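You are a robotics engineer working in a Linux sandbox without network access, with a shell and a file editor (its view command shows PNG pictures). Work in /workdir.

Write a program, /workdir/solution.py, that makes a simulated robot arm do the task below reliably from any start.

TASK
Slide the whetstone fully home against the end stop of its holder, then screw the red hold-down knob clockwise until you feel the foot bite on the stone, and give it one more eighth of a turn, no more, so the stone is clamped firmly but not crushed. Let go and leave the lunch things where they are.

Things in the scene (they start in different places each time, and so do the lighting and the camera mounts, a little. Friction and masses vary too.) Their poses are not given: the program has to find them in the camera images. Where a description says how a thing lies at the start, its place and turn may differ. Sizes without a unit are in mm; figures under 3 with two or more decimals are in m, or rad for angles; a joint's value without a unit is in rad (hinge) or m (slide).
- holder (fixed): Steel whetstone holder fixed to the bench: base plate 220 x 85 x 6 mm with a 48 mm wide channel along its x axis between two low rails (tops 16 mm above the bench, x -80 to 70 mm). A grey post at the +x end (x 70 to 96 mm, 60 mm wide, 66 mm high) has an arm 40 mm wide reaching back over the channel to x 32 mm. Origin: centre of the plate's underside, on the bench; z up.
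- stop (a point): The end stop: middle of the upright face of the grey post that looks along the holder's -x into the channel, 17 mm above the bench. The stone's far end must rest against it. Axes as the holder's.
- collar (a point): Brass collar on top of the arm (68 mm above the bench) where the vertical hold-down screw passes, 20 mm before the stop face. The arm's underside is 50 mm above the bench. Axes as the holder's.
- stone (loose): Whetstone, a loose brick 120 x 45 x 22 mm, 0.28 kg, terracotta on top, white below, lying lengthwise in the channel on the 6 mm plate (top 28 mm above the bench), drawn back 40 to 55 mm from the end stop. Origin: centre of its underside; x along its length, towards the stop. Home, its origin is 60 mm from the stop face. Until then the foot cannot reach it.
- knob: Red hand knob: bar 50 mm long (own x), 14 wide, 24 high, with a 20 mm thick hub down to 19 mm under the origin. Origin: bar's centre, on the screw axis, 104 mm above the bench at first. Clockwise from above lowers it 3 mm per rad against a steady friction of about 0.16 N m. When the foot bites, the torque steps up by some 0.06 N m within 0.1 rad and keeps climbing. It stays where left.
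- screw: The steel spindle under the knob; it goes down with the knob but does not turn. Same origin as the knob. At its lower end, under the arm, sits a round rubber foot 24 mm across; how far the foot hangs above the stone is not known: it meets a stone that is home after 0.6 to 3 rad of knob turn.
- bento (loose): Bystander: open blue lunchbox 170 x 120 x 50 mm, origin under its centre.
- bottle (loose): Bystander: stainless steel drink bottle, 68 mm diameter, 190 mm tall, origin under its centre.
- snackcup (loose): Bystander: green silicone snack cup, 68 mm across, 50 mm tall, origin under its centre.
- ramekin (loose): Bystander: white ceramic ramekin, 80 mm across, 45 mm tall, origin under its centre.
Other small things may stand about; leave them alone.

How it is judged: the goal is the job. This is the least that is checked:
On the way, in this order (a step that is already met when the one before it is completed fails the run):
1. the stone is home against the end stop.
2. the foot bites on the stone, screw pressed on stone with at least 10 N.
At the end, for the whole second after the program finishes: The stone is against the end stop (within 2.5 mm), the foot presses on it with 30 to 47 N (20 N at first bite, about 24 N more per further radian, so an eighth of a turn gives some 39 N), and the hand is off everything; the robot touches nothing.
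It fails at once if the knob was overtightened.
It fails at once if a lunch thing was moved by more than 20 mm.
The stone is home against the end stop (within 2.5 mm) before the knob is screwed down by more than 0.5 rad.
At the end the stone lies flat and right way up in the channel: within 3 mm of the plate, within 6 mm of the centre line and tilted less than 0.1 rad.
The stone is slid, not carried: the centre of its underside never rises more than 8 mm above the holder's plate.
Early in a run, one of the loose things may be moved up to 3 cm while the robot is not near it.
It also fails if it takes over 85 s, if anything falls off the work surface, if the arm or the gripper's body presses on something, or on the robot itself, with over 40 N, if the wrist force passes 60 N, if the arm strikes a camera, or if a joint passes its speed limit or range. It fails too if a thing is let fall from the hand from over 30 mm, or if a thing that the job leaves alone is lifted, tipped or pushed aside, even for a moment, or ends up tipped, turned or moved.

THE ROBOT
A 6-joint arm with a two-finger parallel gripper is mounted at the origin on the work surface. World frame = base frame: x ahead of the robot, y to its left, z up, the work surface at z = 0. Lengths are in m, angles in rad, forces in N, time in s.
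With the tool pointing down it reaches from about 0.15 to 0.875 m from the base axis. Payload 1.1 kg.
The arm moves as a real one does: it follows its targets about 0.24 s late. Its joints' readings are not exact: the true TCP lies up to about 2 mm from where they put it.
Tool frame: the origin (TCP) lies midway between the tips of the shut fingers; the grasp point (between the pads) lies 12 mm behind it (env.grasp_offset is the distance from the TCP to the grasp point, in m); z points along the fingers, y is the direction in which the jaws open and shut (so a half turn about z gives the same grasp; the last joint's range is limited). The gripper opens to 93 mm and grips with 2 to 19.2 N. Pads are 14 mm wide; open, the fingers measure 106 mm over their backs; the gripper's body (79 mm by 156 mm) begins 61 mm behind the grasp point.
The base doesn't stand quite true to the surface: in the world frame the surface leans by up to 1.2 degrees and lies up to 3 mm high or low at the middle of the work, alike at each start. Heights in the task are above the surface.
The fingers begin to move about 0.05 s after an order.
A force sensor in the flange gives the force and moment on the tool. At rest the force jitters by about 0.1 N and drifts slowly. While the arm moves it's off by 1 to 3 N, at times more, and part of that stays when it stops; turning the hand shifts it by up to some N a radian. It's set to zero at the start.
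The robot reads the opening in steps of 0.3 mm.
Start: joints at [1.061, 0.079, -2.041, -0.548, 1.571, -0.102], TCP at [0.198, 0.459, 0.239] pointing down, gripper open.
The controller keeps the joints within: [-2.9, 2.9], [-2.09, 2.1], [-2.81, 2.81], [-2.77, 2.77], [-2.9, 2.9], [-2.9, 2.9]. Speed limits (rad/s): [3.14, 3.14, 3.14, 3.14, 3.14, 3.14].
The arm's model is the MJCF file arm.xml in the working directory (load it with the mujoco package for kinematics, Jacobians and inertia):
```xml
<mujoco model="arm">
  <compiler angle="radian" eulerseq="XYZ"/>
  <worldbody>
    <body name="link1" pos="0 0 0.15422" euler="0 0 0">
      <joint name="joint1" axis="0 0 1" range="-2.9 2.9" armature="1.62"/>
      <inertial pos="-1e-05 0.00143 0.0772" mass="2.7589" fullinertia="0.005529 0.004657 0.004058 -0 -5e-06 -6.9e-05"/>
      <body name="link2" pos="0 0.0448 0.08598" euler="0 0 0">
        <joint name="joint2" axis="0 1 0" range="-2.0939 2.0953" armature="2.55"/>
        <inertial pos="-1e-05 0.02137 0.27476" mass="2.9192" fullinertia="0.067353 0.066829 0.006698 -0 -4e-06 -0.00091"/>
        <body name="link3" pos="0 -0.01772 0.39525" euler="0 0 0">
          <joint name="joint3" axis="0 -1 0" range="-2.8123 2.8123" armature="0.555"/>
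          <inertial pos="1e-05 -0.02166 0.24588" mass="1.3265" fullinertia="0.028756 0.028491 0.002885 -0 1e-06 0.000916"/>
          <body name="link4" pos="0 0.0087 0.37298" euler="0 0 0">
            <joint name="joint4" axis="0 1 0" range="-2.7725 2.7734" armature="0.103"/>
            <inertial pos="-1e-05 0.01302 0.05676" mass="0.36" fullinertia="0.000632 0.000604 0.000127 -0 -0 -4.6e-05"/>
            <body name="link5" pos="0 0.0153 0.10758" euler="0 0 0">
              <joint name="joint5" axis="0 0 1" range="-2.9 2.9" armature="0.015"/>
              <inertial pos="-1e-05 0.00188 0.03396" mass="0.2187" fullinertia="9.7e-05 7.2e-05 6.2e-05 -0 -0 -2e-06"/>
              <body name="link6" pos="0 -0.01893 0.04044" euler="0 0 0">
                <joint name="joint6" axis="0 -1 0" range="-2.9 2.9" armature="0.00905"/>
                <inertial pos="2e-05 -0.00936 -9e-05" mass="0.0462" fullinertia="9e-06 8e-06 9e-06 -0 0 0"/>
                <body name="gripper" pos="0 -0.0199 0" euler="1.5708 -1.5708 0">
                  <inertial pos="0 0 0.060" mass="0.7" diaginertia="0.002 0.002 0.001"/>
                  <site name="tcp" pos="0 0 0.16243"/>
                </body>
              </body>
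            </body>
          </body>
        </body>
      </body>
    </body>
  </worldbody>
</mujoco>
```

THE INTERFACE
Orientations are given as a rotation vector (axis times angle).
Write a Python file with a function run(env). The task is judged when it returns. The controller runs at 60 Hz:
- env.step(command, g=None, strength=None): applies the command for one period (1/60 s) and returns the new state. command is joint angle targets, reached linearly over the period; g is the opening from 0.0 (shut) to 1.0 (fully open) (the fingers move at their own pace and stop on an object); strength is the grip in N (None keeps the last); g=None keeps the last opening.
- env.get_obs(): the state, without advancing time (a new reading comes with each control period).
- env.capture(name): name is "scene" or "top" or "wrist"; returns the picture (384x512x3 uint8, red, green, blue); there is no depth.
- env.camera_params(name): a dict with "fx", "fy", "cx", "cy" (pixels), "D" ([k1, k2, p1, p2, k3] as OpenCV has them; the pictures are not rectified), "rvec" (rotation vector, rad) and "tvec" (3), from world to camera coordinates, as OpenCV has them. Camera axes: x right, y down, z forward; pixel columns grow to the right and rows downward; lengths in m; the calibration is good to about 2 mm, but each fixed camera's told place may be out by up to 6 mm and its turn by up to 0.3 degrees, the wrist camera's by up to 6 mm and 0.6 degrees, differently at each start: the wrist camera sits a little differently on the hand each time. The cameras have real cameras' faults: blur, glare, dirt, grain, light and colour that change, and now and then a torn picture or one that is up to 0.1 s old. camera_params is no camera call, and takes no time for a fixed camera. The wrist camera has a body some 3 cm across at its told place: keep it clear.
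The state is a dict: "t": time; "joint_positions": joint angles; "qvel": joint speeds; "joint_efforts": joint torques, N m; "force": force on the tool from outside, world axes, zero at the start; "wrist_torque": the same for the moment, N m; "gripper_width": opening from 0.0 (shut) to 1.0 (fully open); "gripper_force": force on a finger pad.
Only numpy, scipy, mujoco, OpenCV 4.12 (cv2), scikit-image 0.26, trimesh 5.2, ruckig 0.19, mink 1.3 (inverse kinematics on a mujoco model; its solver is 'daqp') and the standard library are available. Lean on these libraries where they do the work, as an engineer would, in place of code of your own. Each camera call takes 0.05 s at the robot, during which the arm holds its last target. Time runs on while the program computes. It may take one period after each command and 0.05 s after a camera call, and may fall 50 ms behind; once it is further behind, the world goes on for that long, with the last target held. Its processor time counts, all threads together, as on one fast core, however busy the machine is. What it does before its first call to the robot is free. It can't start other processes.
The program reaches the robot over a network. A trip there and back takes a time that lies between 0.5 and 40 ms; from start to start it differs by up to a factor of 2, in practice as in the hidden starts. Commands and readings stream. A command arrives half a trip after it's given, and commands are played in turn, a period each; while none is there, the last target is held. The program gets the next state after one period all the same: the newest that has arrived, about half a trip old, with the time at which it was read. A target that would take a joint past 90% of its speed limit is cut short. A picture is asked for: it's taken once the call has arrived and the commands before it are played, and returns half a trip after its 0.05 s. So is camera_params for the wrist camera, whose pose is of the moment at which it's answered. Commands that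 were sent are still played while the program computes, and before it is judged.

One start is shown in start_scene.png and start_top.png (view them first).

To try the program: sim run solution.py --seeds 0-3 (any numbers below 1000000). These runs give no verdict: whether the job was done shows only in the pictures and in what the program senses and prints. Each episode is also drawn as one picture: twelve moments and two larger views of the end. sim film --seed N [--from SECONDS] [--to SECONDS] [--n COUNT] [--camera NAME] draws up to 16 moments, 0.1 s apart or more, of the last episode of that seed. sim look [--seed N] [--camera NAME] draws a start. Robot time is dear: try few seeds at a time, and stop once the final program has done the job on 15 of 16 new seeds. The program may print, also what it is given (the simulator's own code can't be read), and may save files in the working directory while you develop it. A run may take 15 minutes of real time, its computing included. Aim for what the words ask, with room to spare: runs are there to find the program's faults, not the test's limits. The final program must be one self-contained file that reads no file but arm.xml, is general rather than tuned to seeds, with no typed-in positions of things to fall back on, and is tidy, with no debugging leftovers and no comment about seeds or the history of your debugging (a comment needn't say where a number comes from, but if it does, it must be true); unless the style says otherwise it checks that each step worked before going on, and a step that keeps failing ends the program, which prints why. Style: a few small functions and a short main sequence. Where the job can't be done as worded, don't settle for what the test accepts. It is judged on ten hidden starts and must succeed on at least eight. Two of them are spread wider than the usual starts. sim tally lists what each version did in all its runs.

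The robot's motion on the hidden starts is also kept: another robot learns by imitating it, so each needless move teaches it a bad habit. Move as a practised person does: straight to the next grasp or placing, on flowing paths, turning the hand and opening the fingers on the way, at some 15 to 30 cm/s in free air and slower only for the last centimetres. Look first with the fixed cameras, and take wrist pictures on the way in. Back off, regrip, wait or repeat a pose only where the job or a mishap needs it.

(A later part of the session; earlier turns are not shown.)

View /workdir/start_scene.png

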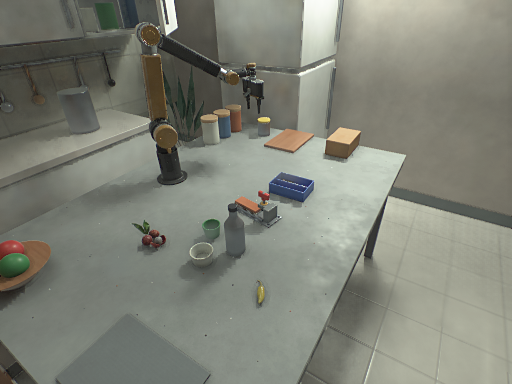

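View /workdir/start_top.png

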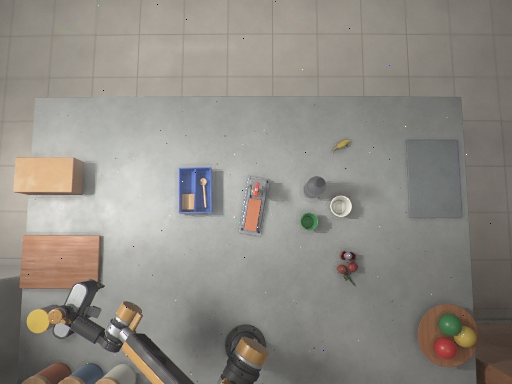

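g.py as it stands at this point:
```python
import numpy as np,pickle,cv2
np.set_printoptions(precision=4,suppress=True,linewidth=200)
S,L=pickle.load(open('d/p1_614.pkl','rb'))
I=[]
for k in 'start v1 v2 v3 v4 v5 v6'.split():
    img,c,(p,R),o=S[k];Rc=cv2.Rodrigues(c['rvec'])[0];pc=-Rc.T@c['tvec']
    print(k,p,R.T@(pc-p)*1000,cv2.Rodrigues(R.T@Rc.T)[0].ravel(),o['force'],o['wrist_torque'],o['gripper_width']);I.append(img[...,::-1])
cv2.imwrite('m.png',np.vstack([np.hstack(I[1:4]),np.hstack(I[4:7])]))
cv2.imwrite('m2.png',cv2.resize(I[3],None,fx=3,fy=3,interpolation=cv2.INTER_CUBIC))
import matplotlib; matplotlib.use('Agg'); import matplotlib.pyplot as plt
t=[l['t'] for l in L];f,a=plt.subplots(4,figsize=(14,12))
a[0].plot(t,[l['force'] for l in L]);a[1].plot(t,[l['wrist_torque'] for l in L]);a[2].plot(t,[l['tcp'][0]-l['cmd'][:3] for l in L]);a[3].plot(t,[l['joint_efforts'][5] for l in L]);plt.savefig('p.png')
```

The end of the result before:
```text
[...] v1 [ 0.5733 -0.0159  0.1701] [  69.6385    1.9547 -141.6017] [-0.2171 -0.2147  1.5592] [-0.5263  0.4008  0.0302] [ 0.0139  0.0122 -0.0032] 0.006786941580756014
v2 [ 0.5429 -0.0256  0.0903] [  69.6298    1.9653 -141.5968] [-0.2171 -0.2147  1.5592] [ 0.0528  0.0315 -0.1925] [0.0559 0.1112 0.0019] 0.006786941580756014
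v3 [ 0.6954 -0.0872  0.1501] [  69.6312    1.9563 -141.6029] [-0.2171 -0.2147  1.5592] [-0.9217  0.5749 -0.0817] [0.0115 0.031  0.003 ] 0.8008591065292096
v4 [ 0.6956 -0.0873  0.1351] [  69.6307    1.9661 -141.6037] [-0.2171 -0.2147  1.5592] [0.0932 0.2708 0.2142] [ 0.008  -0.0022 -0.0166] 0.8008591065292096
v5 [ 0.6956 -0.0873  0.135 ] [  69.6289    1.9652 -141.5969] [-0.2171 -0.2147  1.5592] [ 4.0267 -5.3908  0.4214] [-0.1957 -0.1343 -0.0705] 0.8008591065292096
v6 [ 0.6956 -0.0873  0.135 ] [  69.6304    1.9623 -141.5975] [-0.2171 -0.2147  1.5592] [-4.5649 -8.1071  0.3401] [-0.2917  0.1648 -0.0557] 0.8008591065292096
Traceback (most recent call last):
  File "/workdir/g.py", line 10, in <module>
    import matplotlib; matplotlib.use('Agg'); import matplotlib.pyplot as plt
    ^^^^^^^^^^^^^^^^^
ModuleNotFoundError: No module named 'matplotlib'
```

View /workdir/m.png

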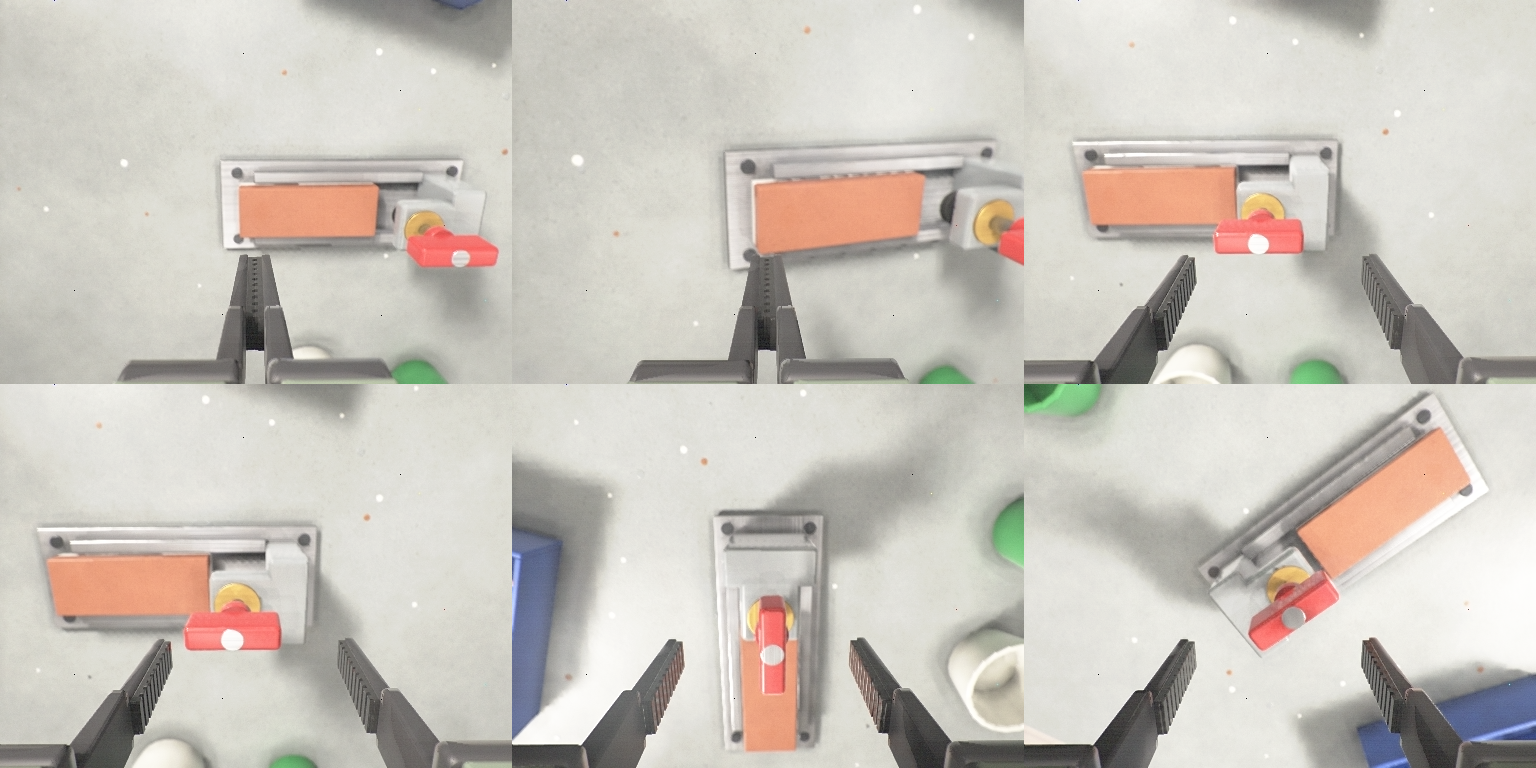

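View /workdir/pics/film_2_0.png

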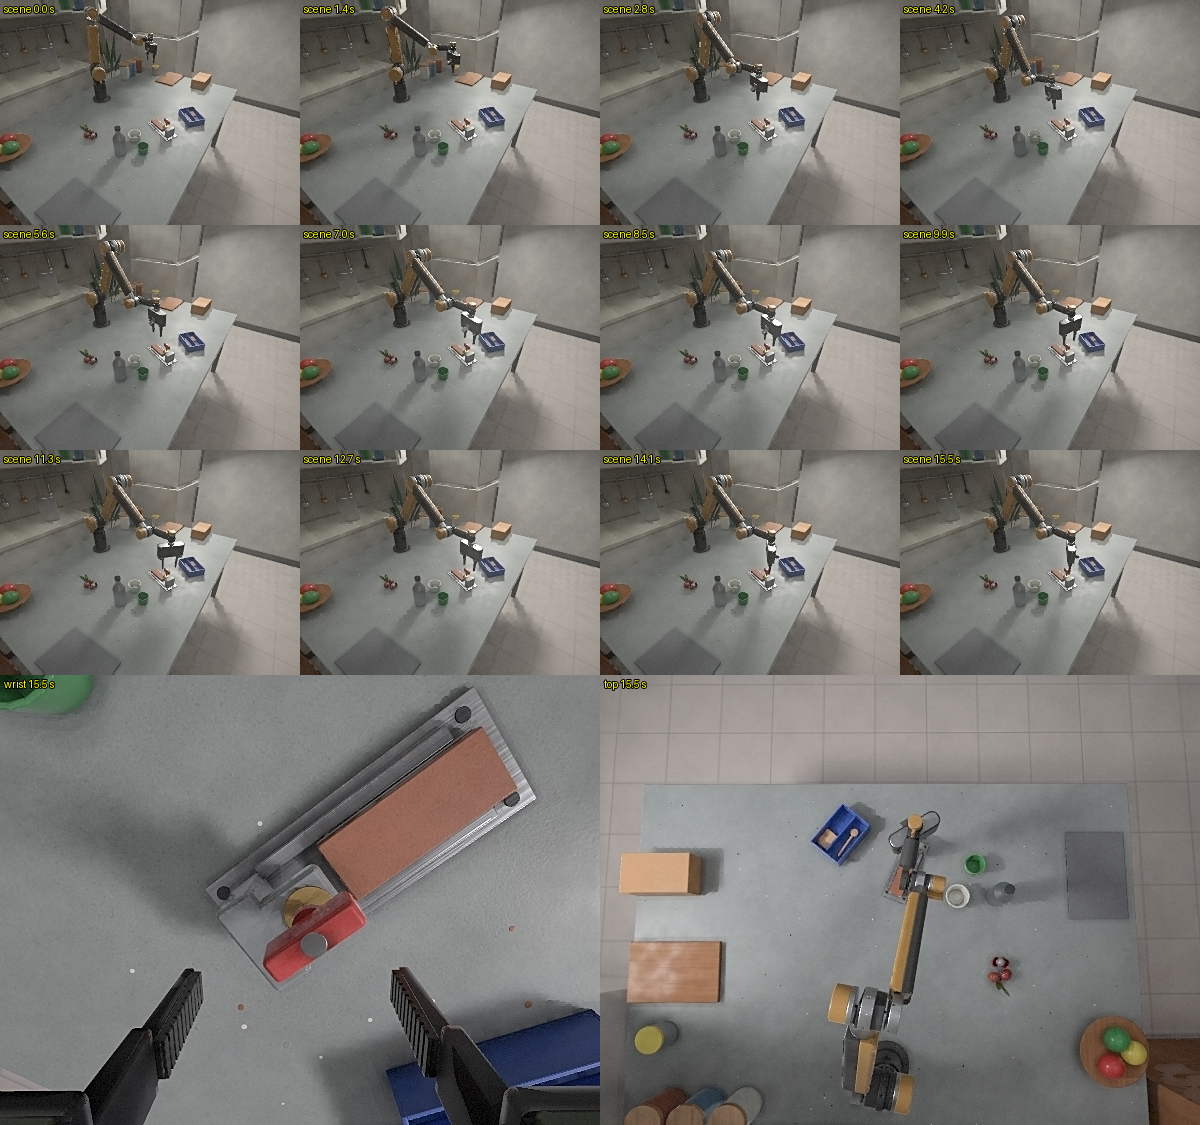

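```bash
cd /workdir; cat > pl.py <<'E'
import numpy as np,cv2
def plot(panels,fn='p.png',W=1400,H=230):
    out=[]
    for name,x,Y in panels:
        x=np.array(x);Y=np.array(Y,float).reshape(len(x),-1);im=np.full((H,W,3),255,np.uint8)
        lo,hi=Y.min(),Y.max()+1e-9
        X=lambda v:60+(v-x.min())/(np.ptp(x)+1e-9)*(W-70); Z=lambda v:H-20-(v-lo)/(hi-lo)*(H-35)
        for v in np.linspace(lo,hi,6): cv2.line(im,(60,int(Z(v))),(W,int(Z(v))),(225,)*3);cv2.putText(im,'%.3g'%v,(0,int(Z(v))+4),0,.4,(0,0,0))
        for v in np.linspace(x.min(),x.max(),15): cv2.line(im,(int(X(v)),0),(int(X(v)),H-20),(225,)*3);cv2.putText(im,'%.2f'%v,(int(X(v))-15,H-5),0,.4,(0,0,0))
        for k in range(Y.shape[1]): cv2.polylines(im,[np.int32(np.c_[X(x),Z(Y[:,k])])],False,[(0,0,220),(0,160,0),(220,0,0),(0,0,0),(200,0,200),(0,160,200)][k%6],1,cv2.LINE_AA)
        cv2.putText(im,name,(70,14),0,.5,(0,0,0));out.append(im)
    cv2.imwrite(fn,np.vstack(out))
E
cat > g.py <<'E'
import numpy as np,pickle,cv2
from pl import plot
S,L=pickle.load(open('d/p1_614.pkl','rb'))
t=[l['t'] for l in L];G=lambda k:np.array([l[k] for l in L])
plot([('F',t,G('force')),('M',t,G('wrist_torque')),('Mz',t,G('wrist_torque')[:,2]),('err',t,[l['tcp'][0]-l['cmd'][:3] for l in L]),('eff6',t,G('joint_efforts')[:,5]),('q456',t,G('joint_positions')[:,3:])])
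E
python g.py
```

View /workdir/p.png

View /workdir/m2.png

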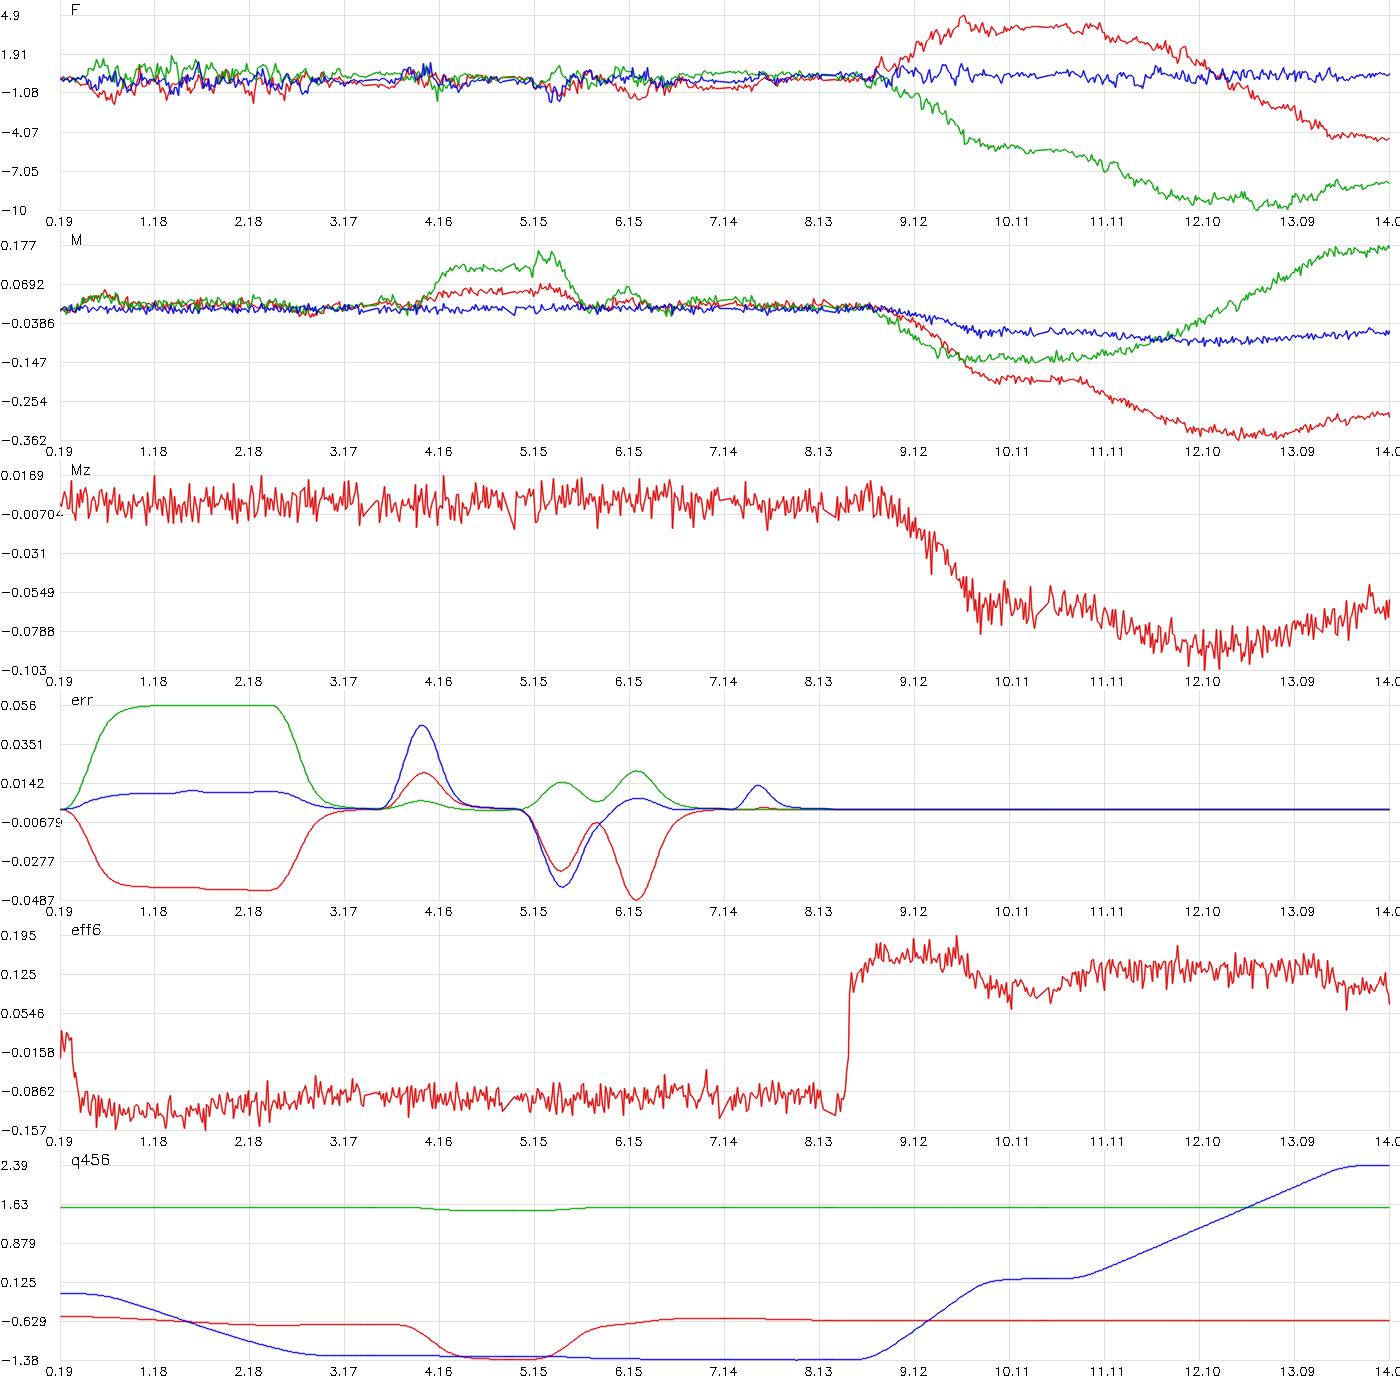

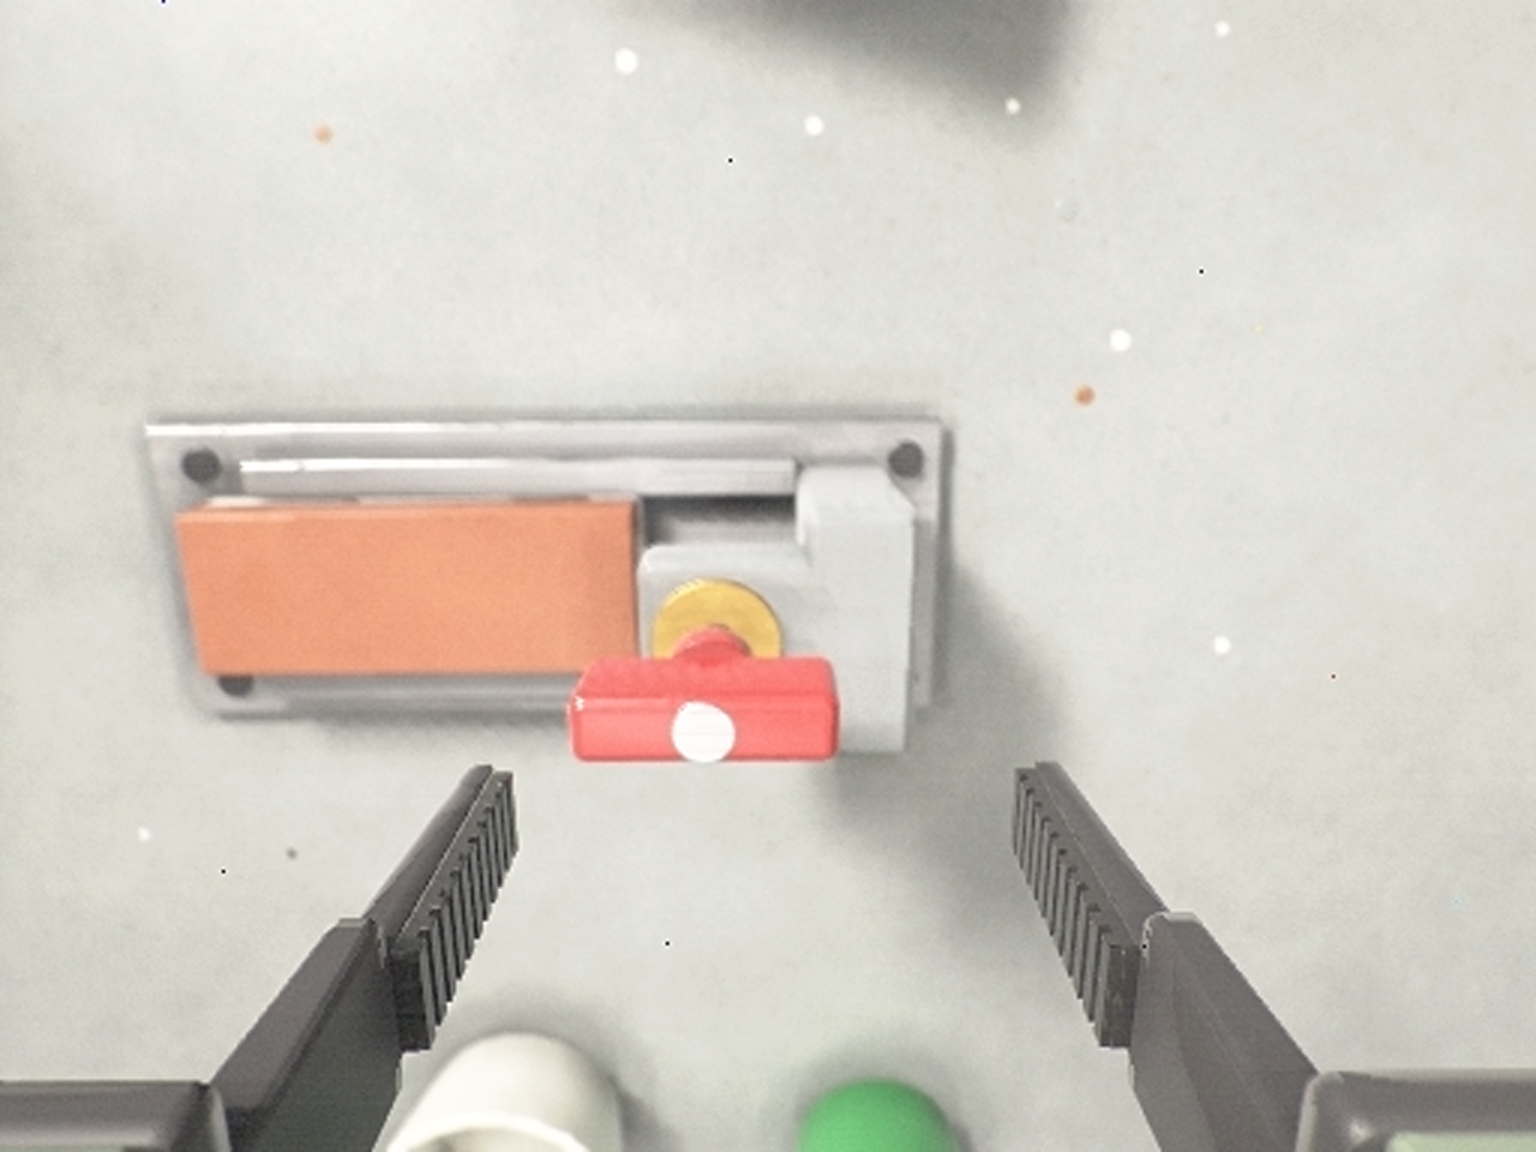

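```bash
cd /workdir; cat > ba.py <<'E'
import numpy as np,pickle,cv2,itertools
from scipy.optimize import least_squares
from scipy.spatial.transform import Rotation as Ro
from scipy.ndimage import map_coordinates
np.set_printoptions(precision=4,suppress=True,linewidth=200)
S,L=pickle.load(open('d/p1_614.pkl','rb'))
V=[]
for k in 'v1 v2 v3 v4 v5 v6'.split():
    img,c,(p,R),o=S[k];K=np.array([[c['fx'],0,c['cx']],[0,c['fy'],c['cy']],[0,0,1]])
    f=cv2.undistort(img,K,c['D']).astype(np.float32);Rc=cv2.Rodrigues(c['rvec'])[0];pc=-Rc.T@c['tvec']
    V.append(dict(f=f,p=p,R=R,w=o['gripper_width'],ch=[cv2.GaussianBlur(x,(0,0),.8) for x in (f[...,0]-f[...,1],f[...,0]-2*f[...,1]+f[...,2])]))
t0=R.T@(pc-p);R0=R.T@Rc.T
def ptool(x,P):
    q=(P-t0-x[:3])@(Ro.from_rotvec(x[3:6]).as_matrix()@R0)@K.T;return q[:,:2]/q[:,2:]
proj=lambda x,v,P:ptool(x,(P-v['p'])@v['R'])
B=np.array(list(itertools.product((-.5,.5),(-.5,.5),(0,-1))))
def parts(x):
    H=Ro.from_euler('XYZ',x[9:12]).as_matrix()
    st=(B*x[16:19])@Ro.from_euler('z',x[14]).as_matrix().T+[x[12],x[13],.028]
    kn=(B*x[19:22])@Ro.from_euler('z',x[15]).as_matrix().T+[0,0,.116]
    return [st@H.T+x[6:9],kn@H.T+x[6:9]]
x0=np.r_[np.zeros(6),.693,-.089,0,0,0,-.386,-.087,0,0,0,.12,.045,.008,.05,.014,.024]
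sig=np.r_[[.004]*3,[.007]*3,1,1,1,.02,.02,1,1,.002,.02,.1,[.0005]*2,.01,[.002]*3]
def edges(px,ch,reach):
    hull=cv2.convexHull(np.float32(px),returnPoints=False).ravel();W=[];N=[];I=np.eye(len(px))
    for i,j in zip(hull,np.roll(hull,-1)):
        d=px[j]-px[i];l=np.linalg.norm(d)
        for t in np.arange(3,l-3,2)/l: W.append((1-t)*I[i]+t*I[j]);N.append([d[1]/l,-d[0]/l])
    W,N=np.array(W),np.array(N);s=np.arange(-reach,reach+.1,.25);P=(W@px)[:,None]+s[:,None]*N[:,None]
    g=lambda P:map_coordinates(ch,[P[...,1],P[...,0]],order=1,cval=np.nan)
    G=g(P-N[:,None])-g(P+N[:,None]);ok=np.isfinite(G).all(1);G=np.nan_to_num(G);k=G.argmax(1);ok&=G.max(1)>12
    return W[ok],N[ok],P[np.arange(len(k)),k][ok]
if __name__=='__main__':
  x=x0.copy()
  for reach in (15,12,8,5,3,3,3):
    E=[(v,i,*edges(proj(x,v,P),v['ch'][i],reach)) for v in V for i,P in enumerate(parts(x))]
    def res(x):
        P=parts(x);return np.concatenate([((W@proj(x,v,P[i])-F)*N).sum(1) for v,i,W,N,F in E]+[(x-x0)/sig])
    r=least_squares(res,x,loss='soft_l1' if reach>5 else 'cauchy',f_scale=.7,x_scale=.001);x=r.x;print(np.median(abs(r.fun)),x*1000)
  np.save('d/x.npy',x);I=[]
  for v in V:
    im=cv2.resize(v['f'][...,::-1].astype(np.uint8),None,fx=1.5,fy=1.5)
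    for P in parts(x): cv2.polylines(im,[np.int32(cv2.convexHull(np.float32(proj(x,v,P)+.5))*1.5*16-8)],True,(255,0,0),1,cv2.LINE_AA,4)
    I.append(im)
  cv2.imwrite('m.png',np.vstack([np.hstack(I[k:k+2]) for k in(0,2,4)]))
  img,c,_,o=S['start'];f=cv2.undistort(img,K,c['D'])[...,::-1]
  cv2.imwrite('m2.png',np.hstack([cv2.resize(f[240:384,a:a+100],None,fx=8,fy=8,interpolation=cv2.INTER_CUBIC) for a in (70,340)]))
E
python ba.py
```

View /workdir/m.png

View /workdir/m2.png

```text
0.4060076140539459 [   2.1822   -1.8203    0.0603   -8.4903   10.9871    6.9452  684.884   -86.0629    0.1526   -1.6127   -0.2996 -390.9775  -83.6308    1.0149    7.7541    2.1687  119.448    44.7039   10.3625
   48.482    12.8262   21.8507]
0.36623608056492485 [   2.3453   -1.6731    0.1968   -8.1618   10.6572    7.657   684.7341  -84.7737    0.6587    8.4595   -5.792  -387.2298  -83.0193    0.463     3.6378    3.2018  119.0343   44.4782   11.4195
   47.9935   12.3766   23.0077]
0.36026544421725937 [   2.6191   -1.7035    0.4378   -8.3102    8.9936    7.6825  684.9024  -85.9176    0.6202   -2.0286   -7.6917 -390.14    -83.5619    1.0241    7.5135    7.1656  119.2619   44.9481    9.0681
   47.8531   12.3649   23.1101]
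0.30093292393310467 [   2.6519   -1.9231    1.2167   -8.8962    8.6179    7.3122  684.8652  -85.9627    0.1872   -2.3142   -8.0845 -389.151   -83.5055    1.1402    6.9269    3.9744  119.0796   44.8725    9.3938
   47.9879   11.9911   23.1007]
0.26020953101430794 [   2.6094   -1.935     1.2628   -8.9507    8.6955    7.2678  684.8987  -86.003     0.1829   -2.5794   -8.4223 -388.9503  -83.545     1.169     7.03      3.4761  119.0604   44.8793    9.3144
   47.9859   11.9657   23.1562]
0.2607893732040771 [   2.6226   -1.9082    1.1426   -8.841     8.7091    7.2968  684.8832  -85.9261    0.2508   -1.8581   -8.2193 -388.9372  -83.5204    1.1203    6.9196    3.5575  119.0633   44.8625    9.4405
   47.9695   11.9897   23.1339]
0.25736113452715476 [   2.6097   -1.937     1.187    -8.9352    8.7452    7.2622  684.8853  -85.9784    0.2247   -2.3618   -8.274  -388.962   -83.5391    1.154     7.0343    3.0741  119.0563   44.8629    9.3881
   47.9689   11.9744   23.1419]
```

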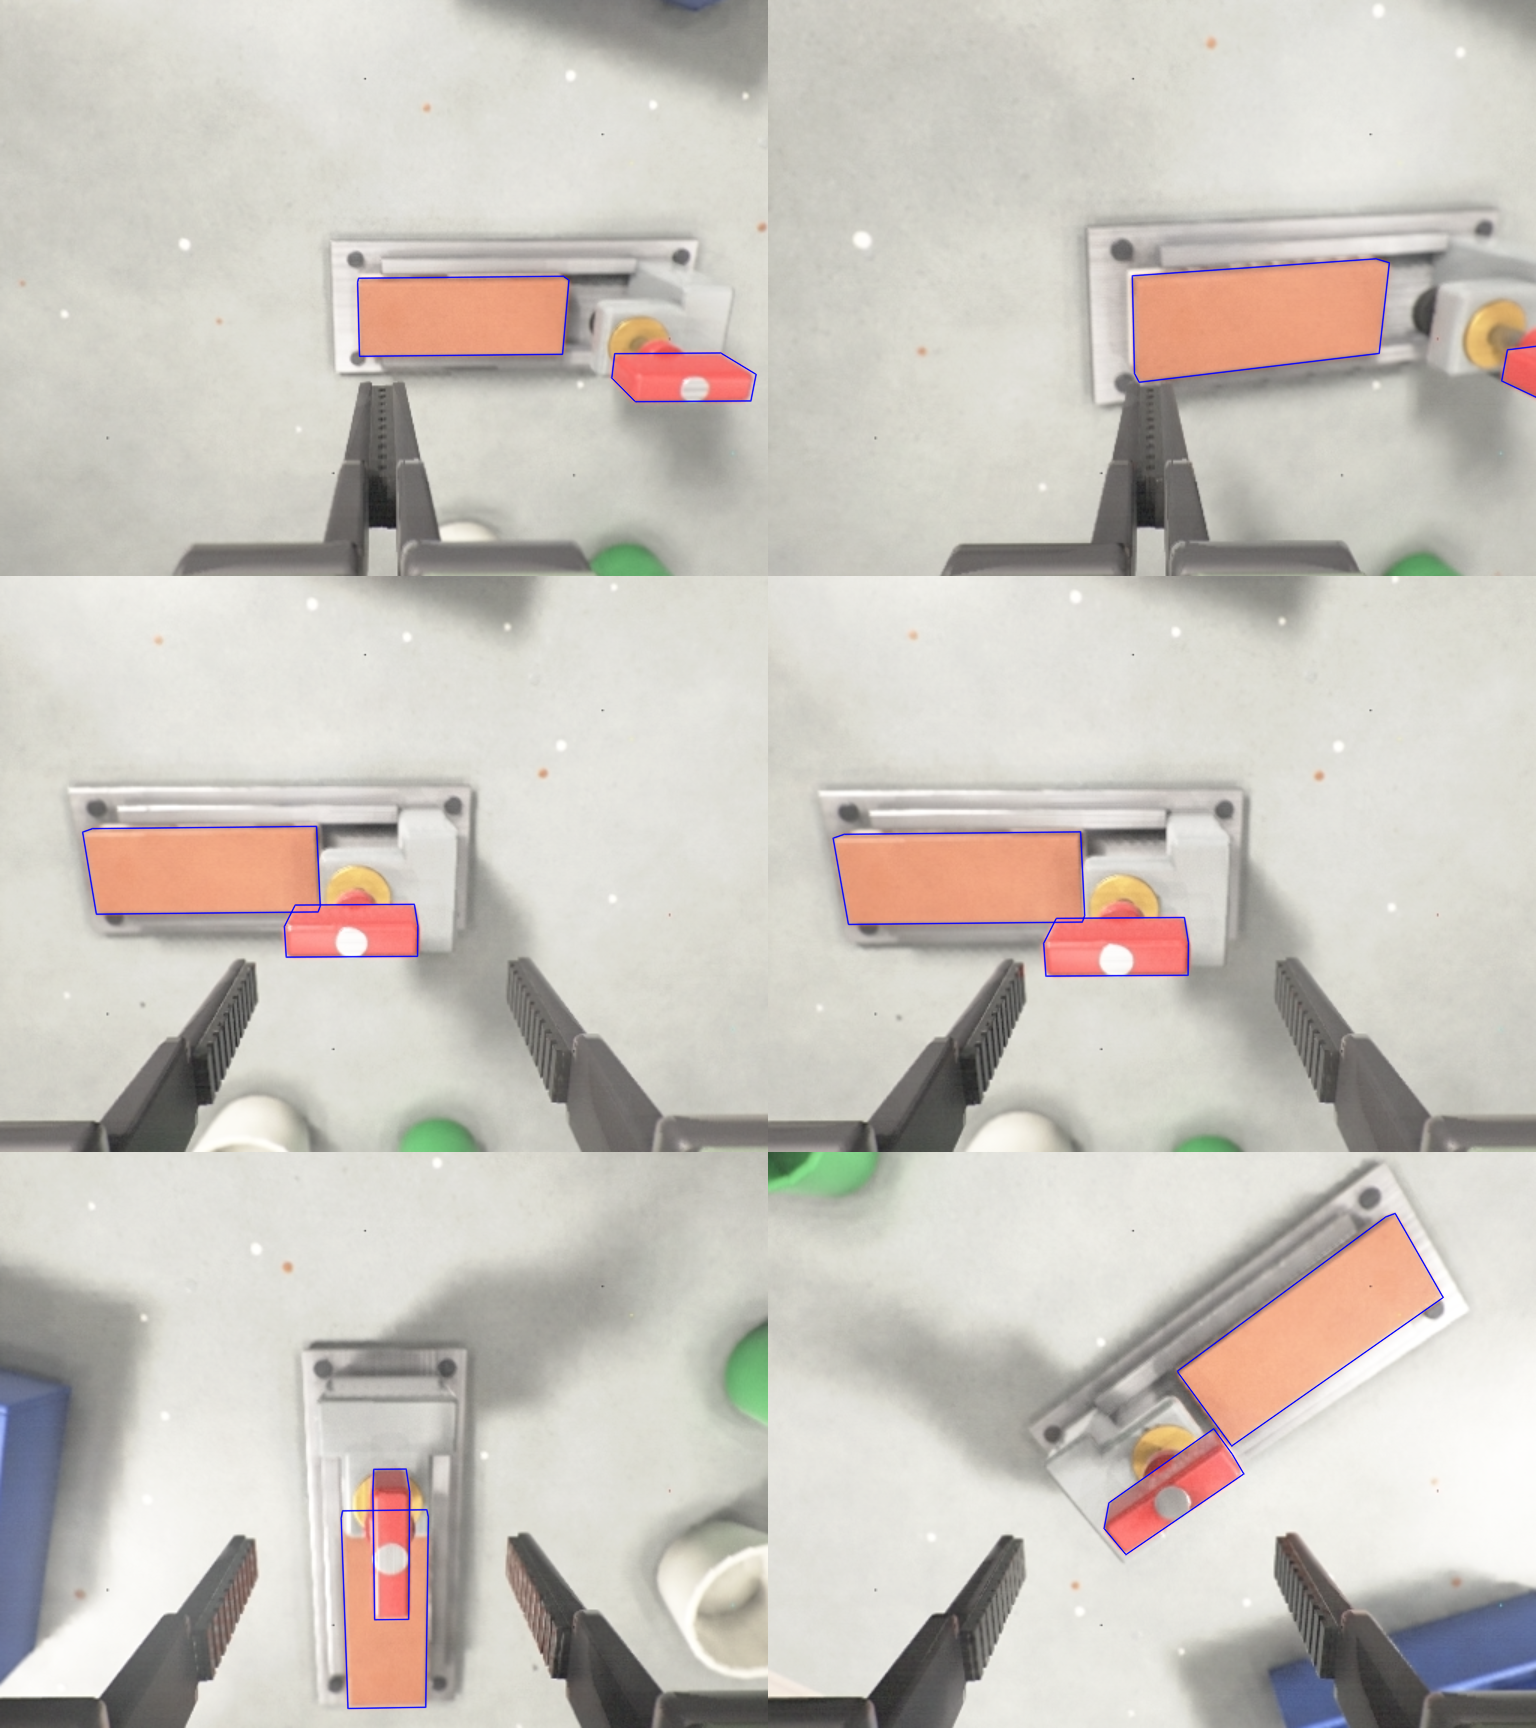

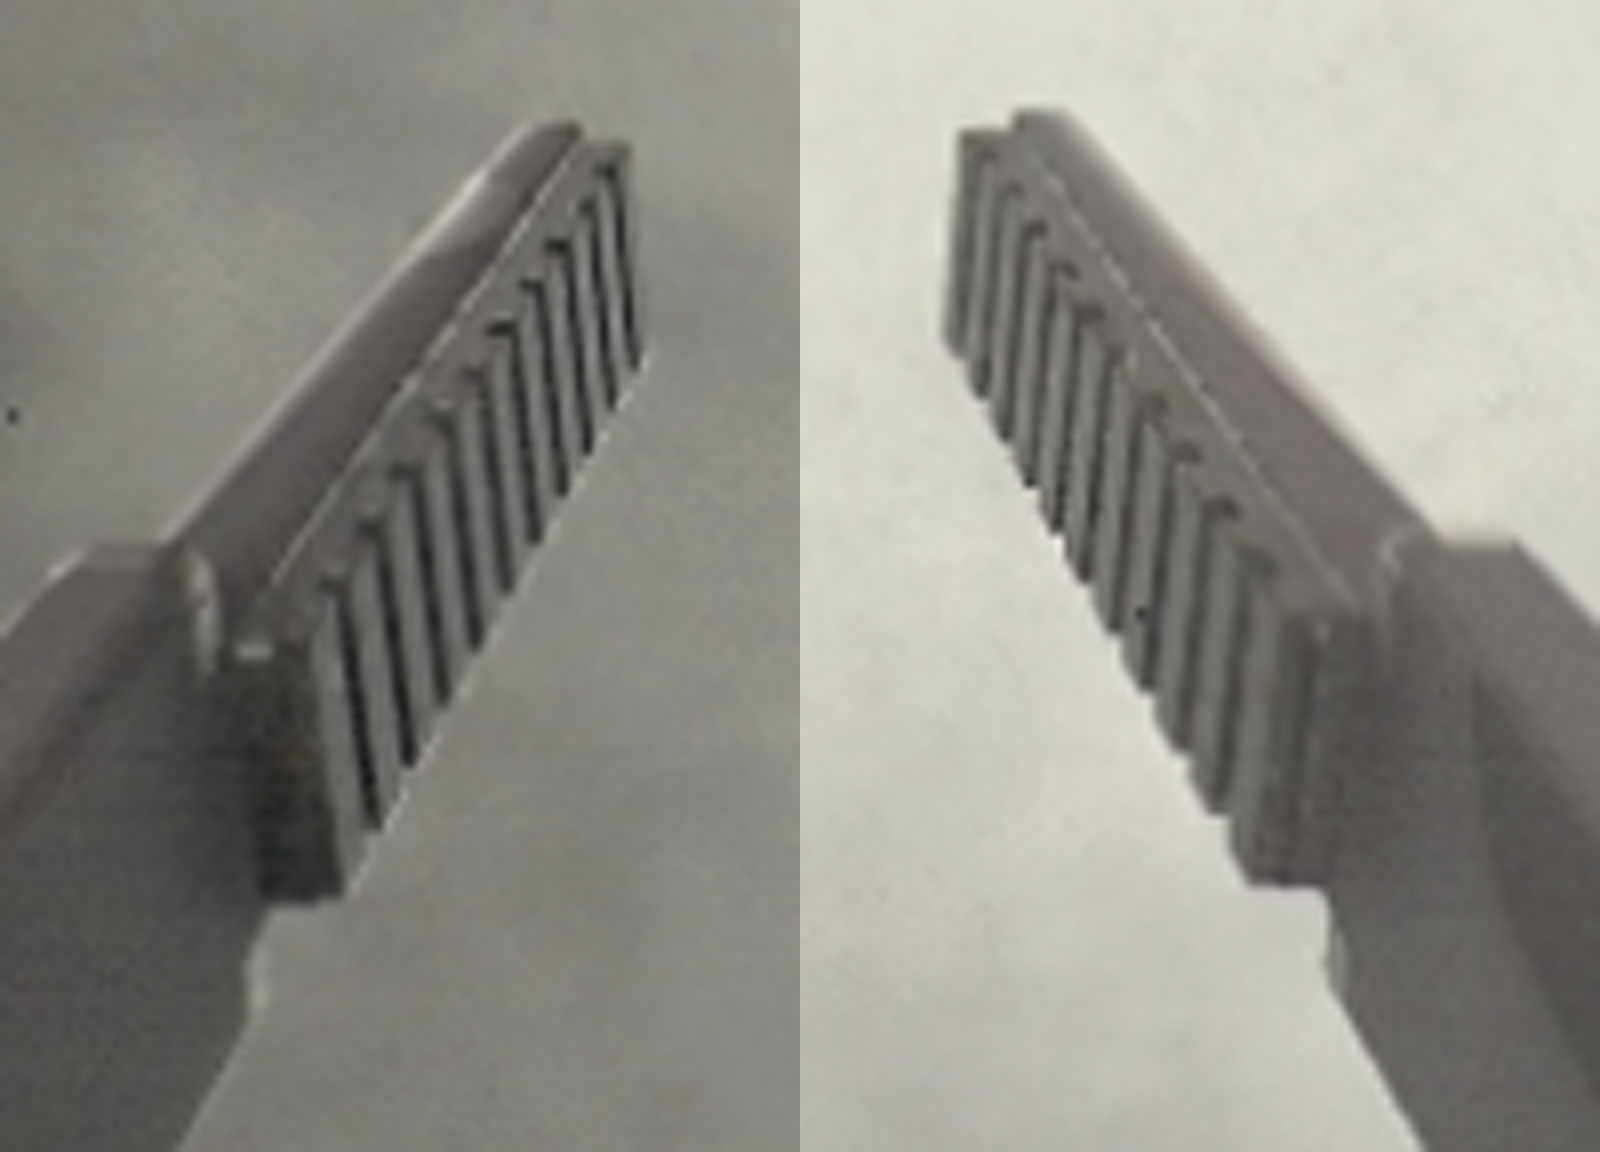

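```bash
cd /workdir; cat > fg.py <<'E'
from ba import *
x=np.load('d/x.npy')
img,c,_,o=S['start'];V.append(dict(f=cv2.undistort(img,K,c['D']).astype(np.float32),w=o['gripper_width']))
V=V[2:]
def pts(y,w,s):
    P=np.array([[y[0],y[1],-35],[y[2],y[3],0],[y[4],0,0],[y[5],0,0],[y[6],0,-35]])/1000+[0,w*.0465+y[7]/1000,y[8]/1000]
    return (P*[1,s,1])[::s]
def ed(px,ch,reach):
    W=[];N=[];I=np.eye(len(px))
    for i in range(len(px)-1):
        j=i+1;d=px[j]-px[i];l=np.linalg.norm(d)
        for t in np.arange(2,l-2,2)/l: W.append((1-t)*I[i]+t*I[j]);N.append([-d[1]/l,d[0]/l])
    W,N=np.array(W),np.array(N);s=np.arange(-reach,reach+.1,.25);P=(W@px)[:,None]+s[:,None]*N[:,None]
    g=lambda P:map_coordinates(ch,[P[...,1],P[...,0]],order=1)
    G=g(P-N[:,None])-g(P+N[:,None]);k=G.argmax(1);ok=G.max(1)>8
    return W[ok],N[ok],P[np.arange(len(k)),k][ok]
y0=np.array([8,7,7,5,7,-7,-7,0,0.]);y=y0
for reach in (6,4,3,2):
    E=[(v,s,*ed(ptool(x,pts(y,v['w'],s)),-cv2.GaussianBlur(v['f'].mean(2),(0,0),.8),reach)) for v in V for s in(1,-1)]
    r=least_squares(lambda y:np.concatenate([((W@ptool(x,pts(y,v['w'],s))-F)*N).sum(1) for v,s,W,N,F in E]+[(y-y0)/2]),y,loss='cauchy',f_scale=.7);y=r.x;print(y,np.median(abs(r.fun)),len(r.fun))
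I=[]
for v in V[2:]:
    im=cv2.resize(v['f'][240:350,60:460,::-1].astype(np.uint8),None,fx=4,fy=4,interpolation=cv2.INTER_CUBIC)
    for s in(1,-1):cv2.polylines(im,[np.int32(((ptool(x,pts(y,v['w'],s))-[60,240]+.5)*4-.5)*16)],False,(0,0,255),1,cv2.LINE_AA,4)
    I.append(im)
cv2.imwrite('m.png',np.vstack(I))
E
python fg.py; for s in 1 2 3 4 5 6 7 8 9; do sim look --seed $s --camera wrist; done >/dev/null; ls pics;  python -c "
import cv2,numpy as np,glob,os
F=sorted(glob.glob('pics/look_*'),key=os.path.getmtime)[-9:];print(F)
J=[cv2.imread(f) for f in F]
cv2.imwrite('m2.png',np.vstack([np.hstack(J[k:k+3]) for k in (0,3,6)]))"
```

View /workdir/m.png

View /workdir/m2.png

```text
[ 1.3514 11.4324  6.1537  5.425   4.4238 -8.2351 -7.4188  0.3871  0.6837] 0.5547065144136683 695
[ 2.0304 10.241   5.9072  5.2985  3.8716 -8.6995 -7.9488  0.6633  1.6987] 0.5659813925193562 765
[ 1.6338 10.6438  6.0069  5.3123  4.0472 -8.4705 -7.8275  0.5772  1.3885] 0.5163448259237542 740
[ 1.4028 10.982   6.1882  5.2882  4.215  -8.1867 -7.4841  0.4716  1.0209] 0.5266709718518227 750
film_2_0.png
look_1.png
look_10.png
look_11.png
look_12.png
look_13.png
look_14.png
look_15.png
look_16.png
look_17.png
look_18.png
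look_19.png
look_2.png
look_3.png
look_4.png
look_5.png
look_6.png
look_7.png
look_8.png
look_9.png
['pics/look_11.png', 'pics/look_12.png', 'pics/look_13.png', 'pics/look_14.png', 'pics/look_15.png', 'pics/look_16.png', 'pics/look_17.png', 'pics/look_18.png', 'pics/look_19.png']
```

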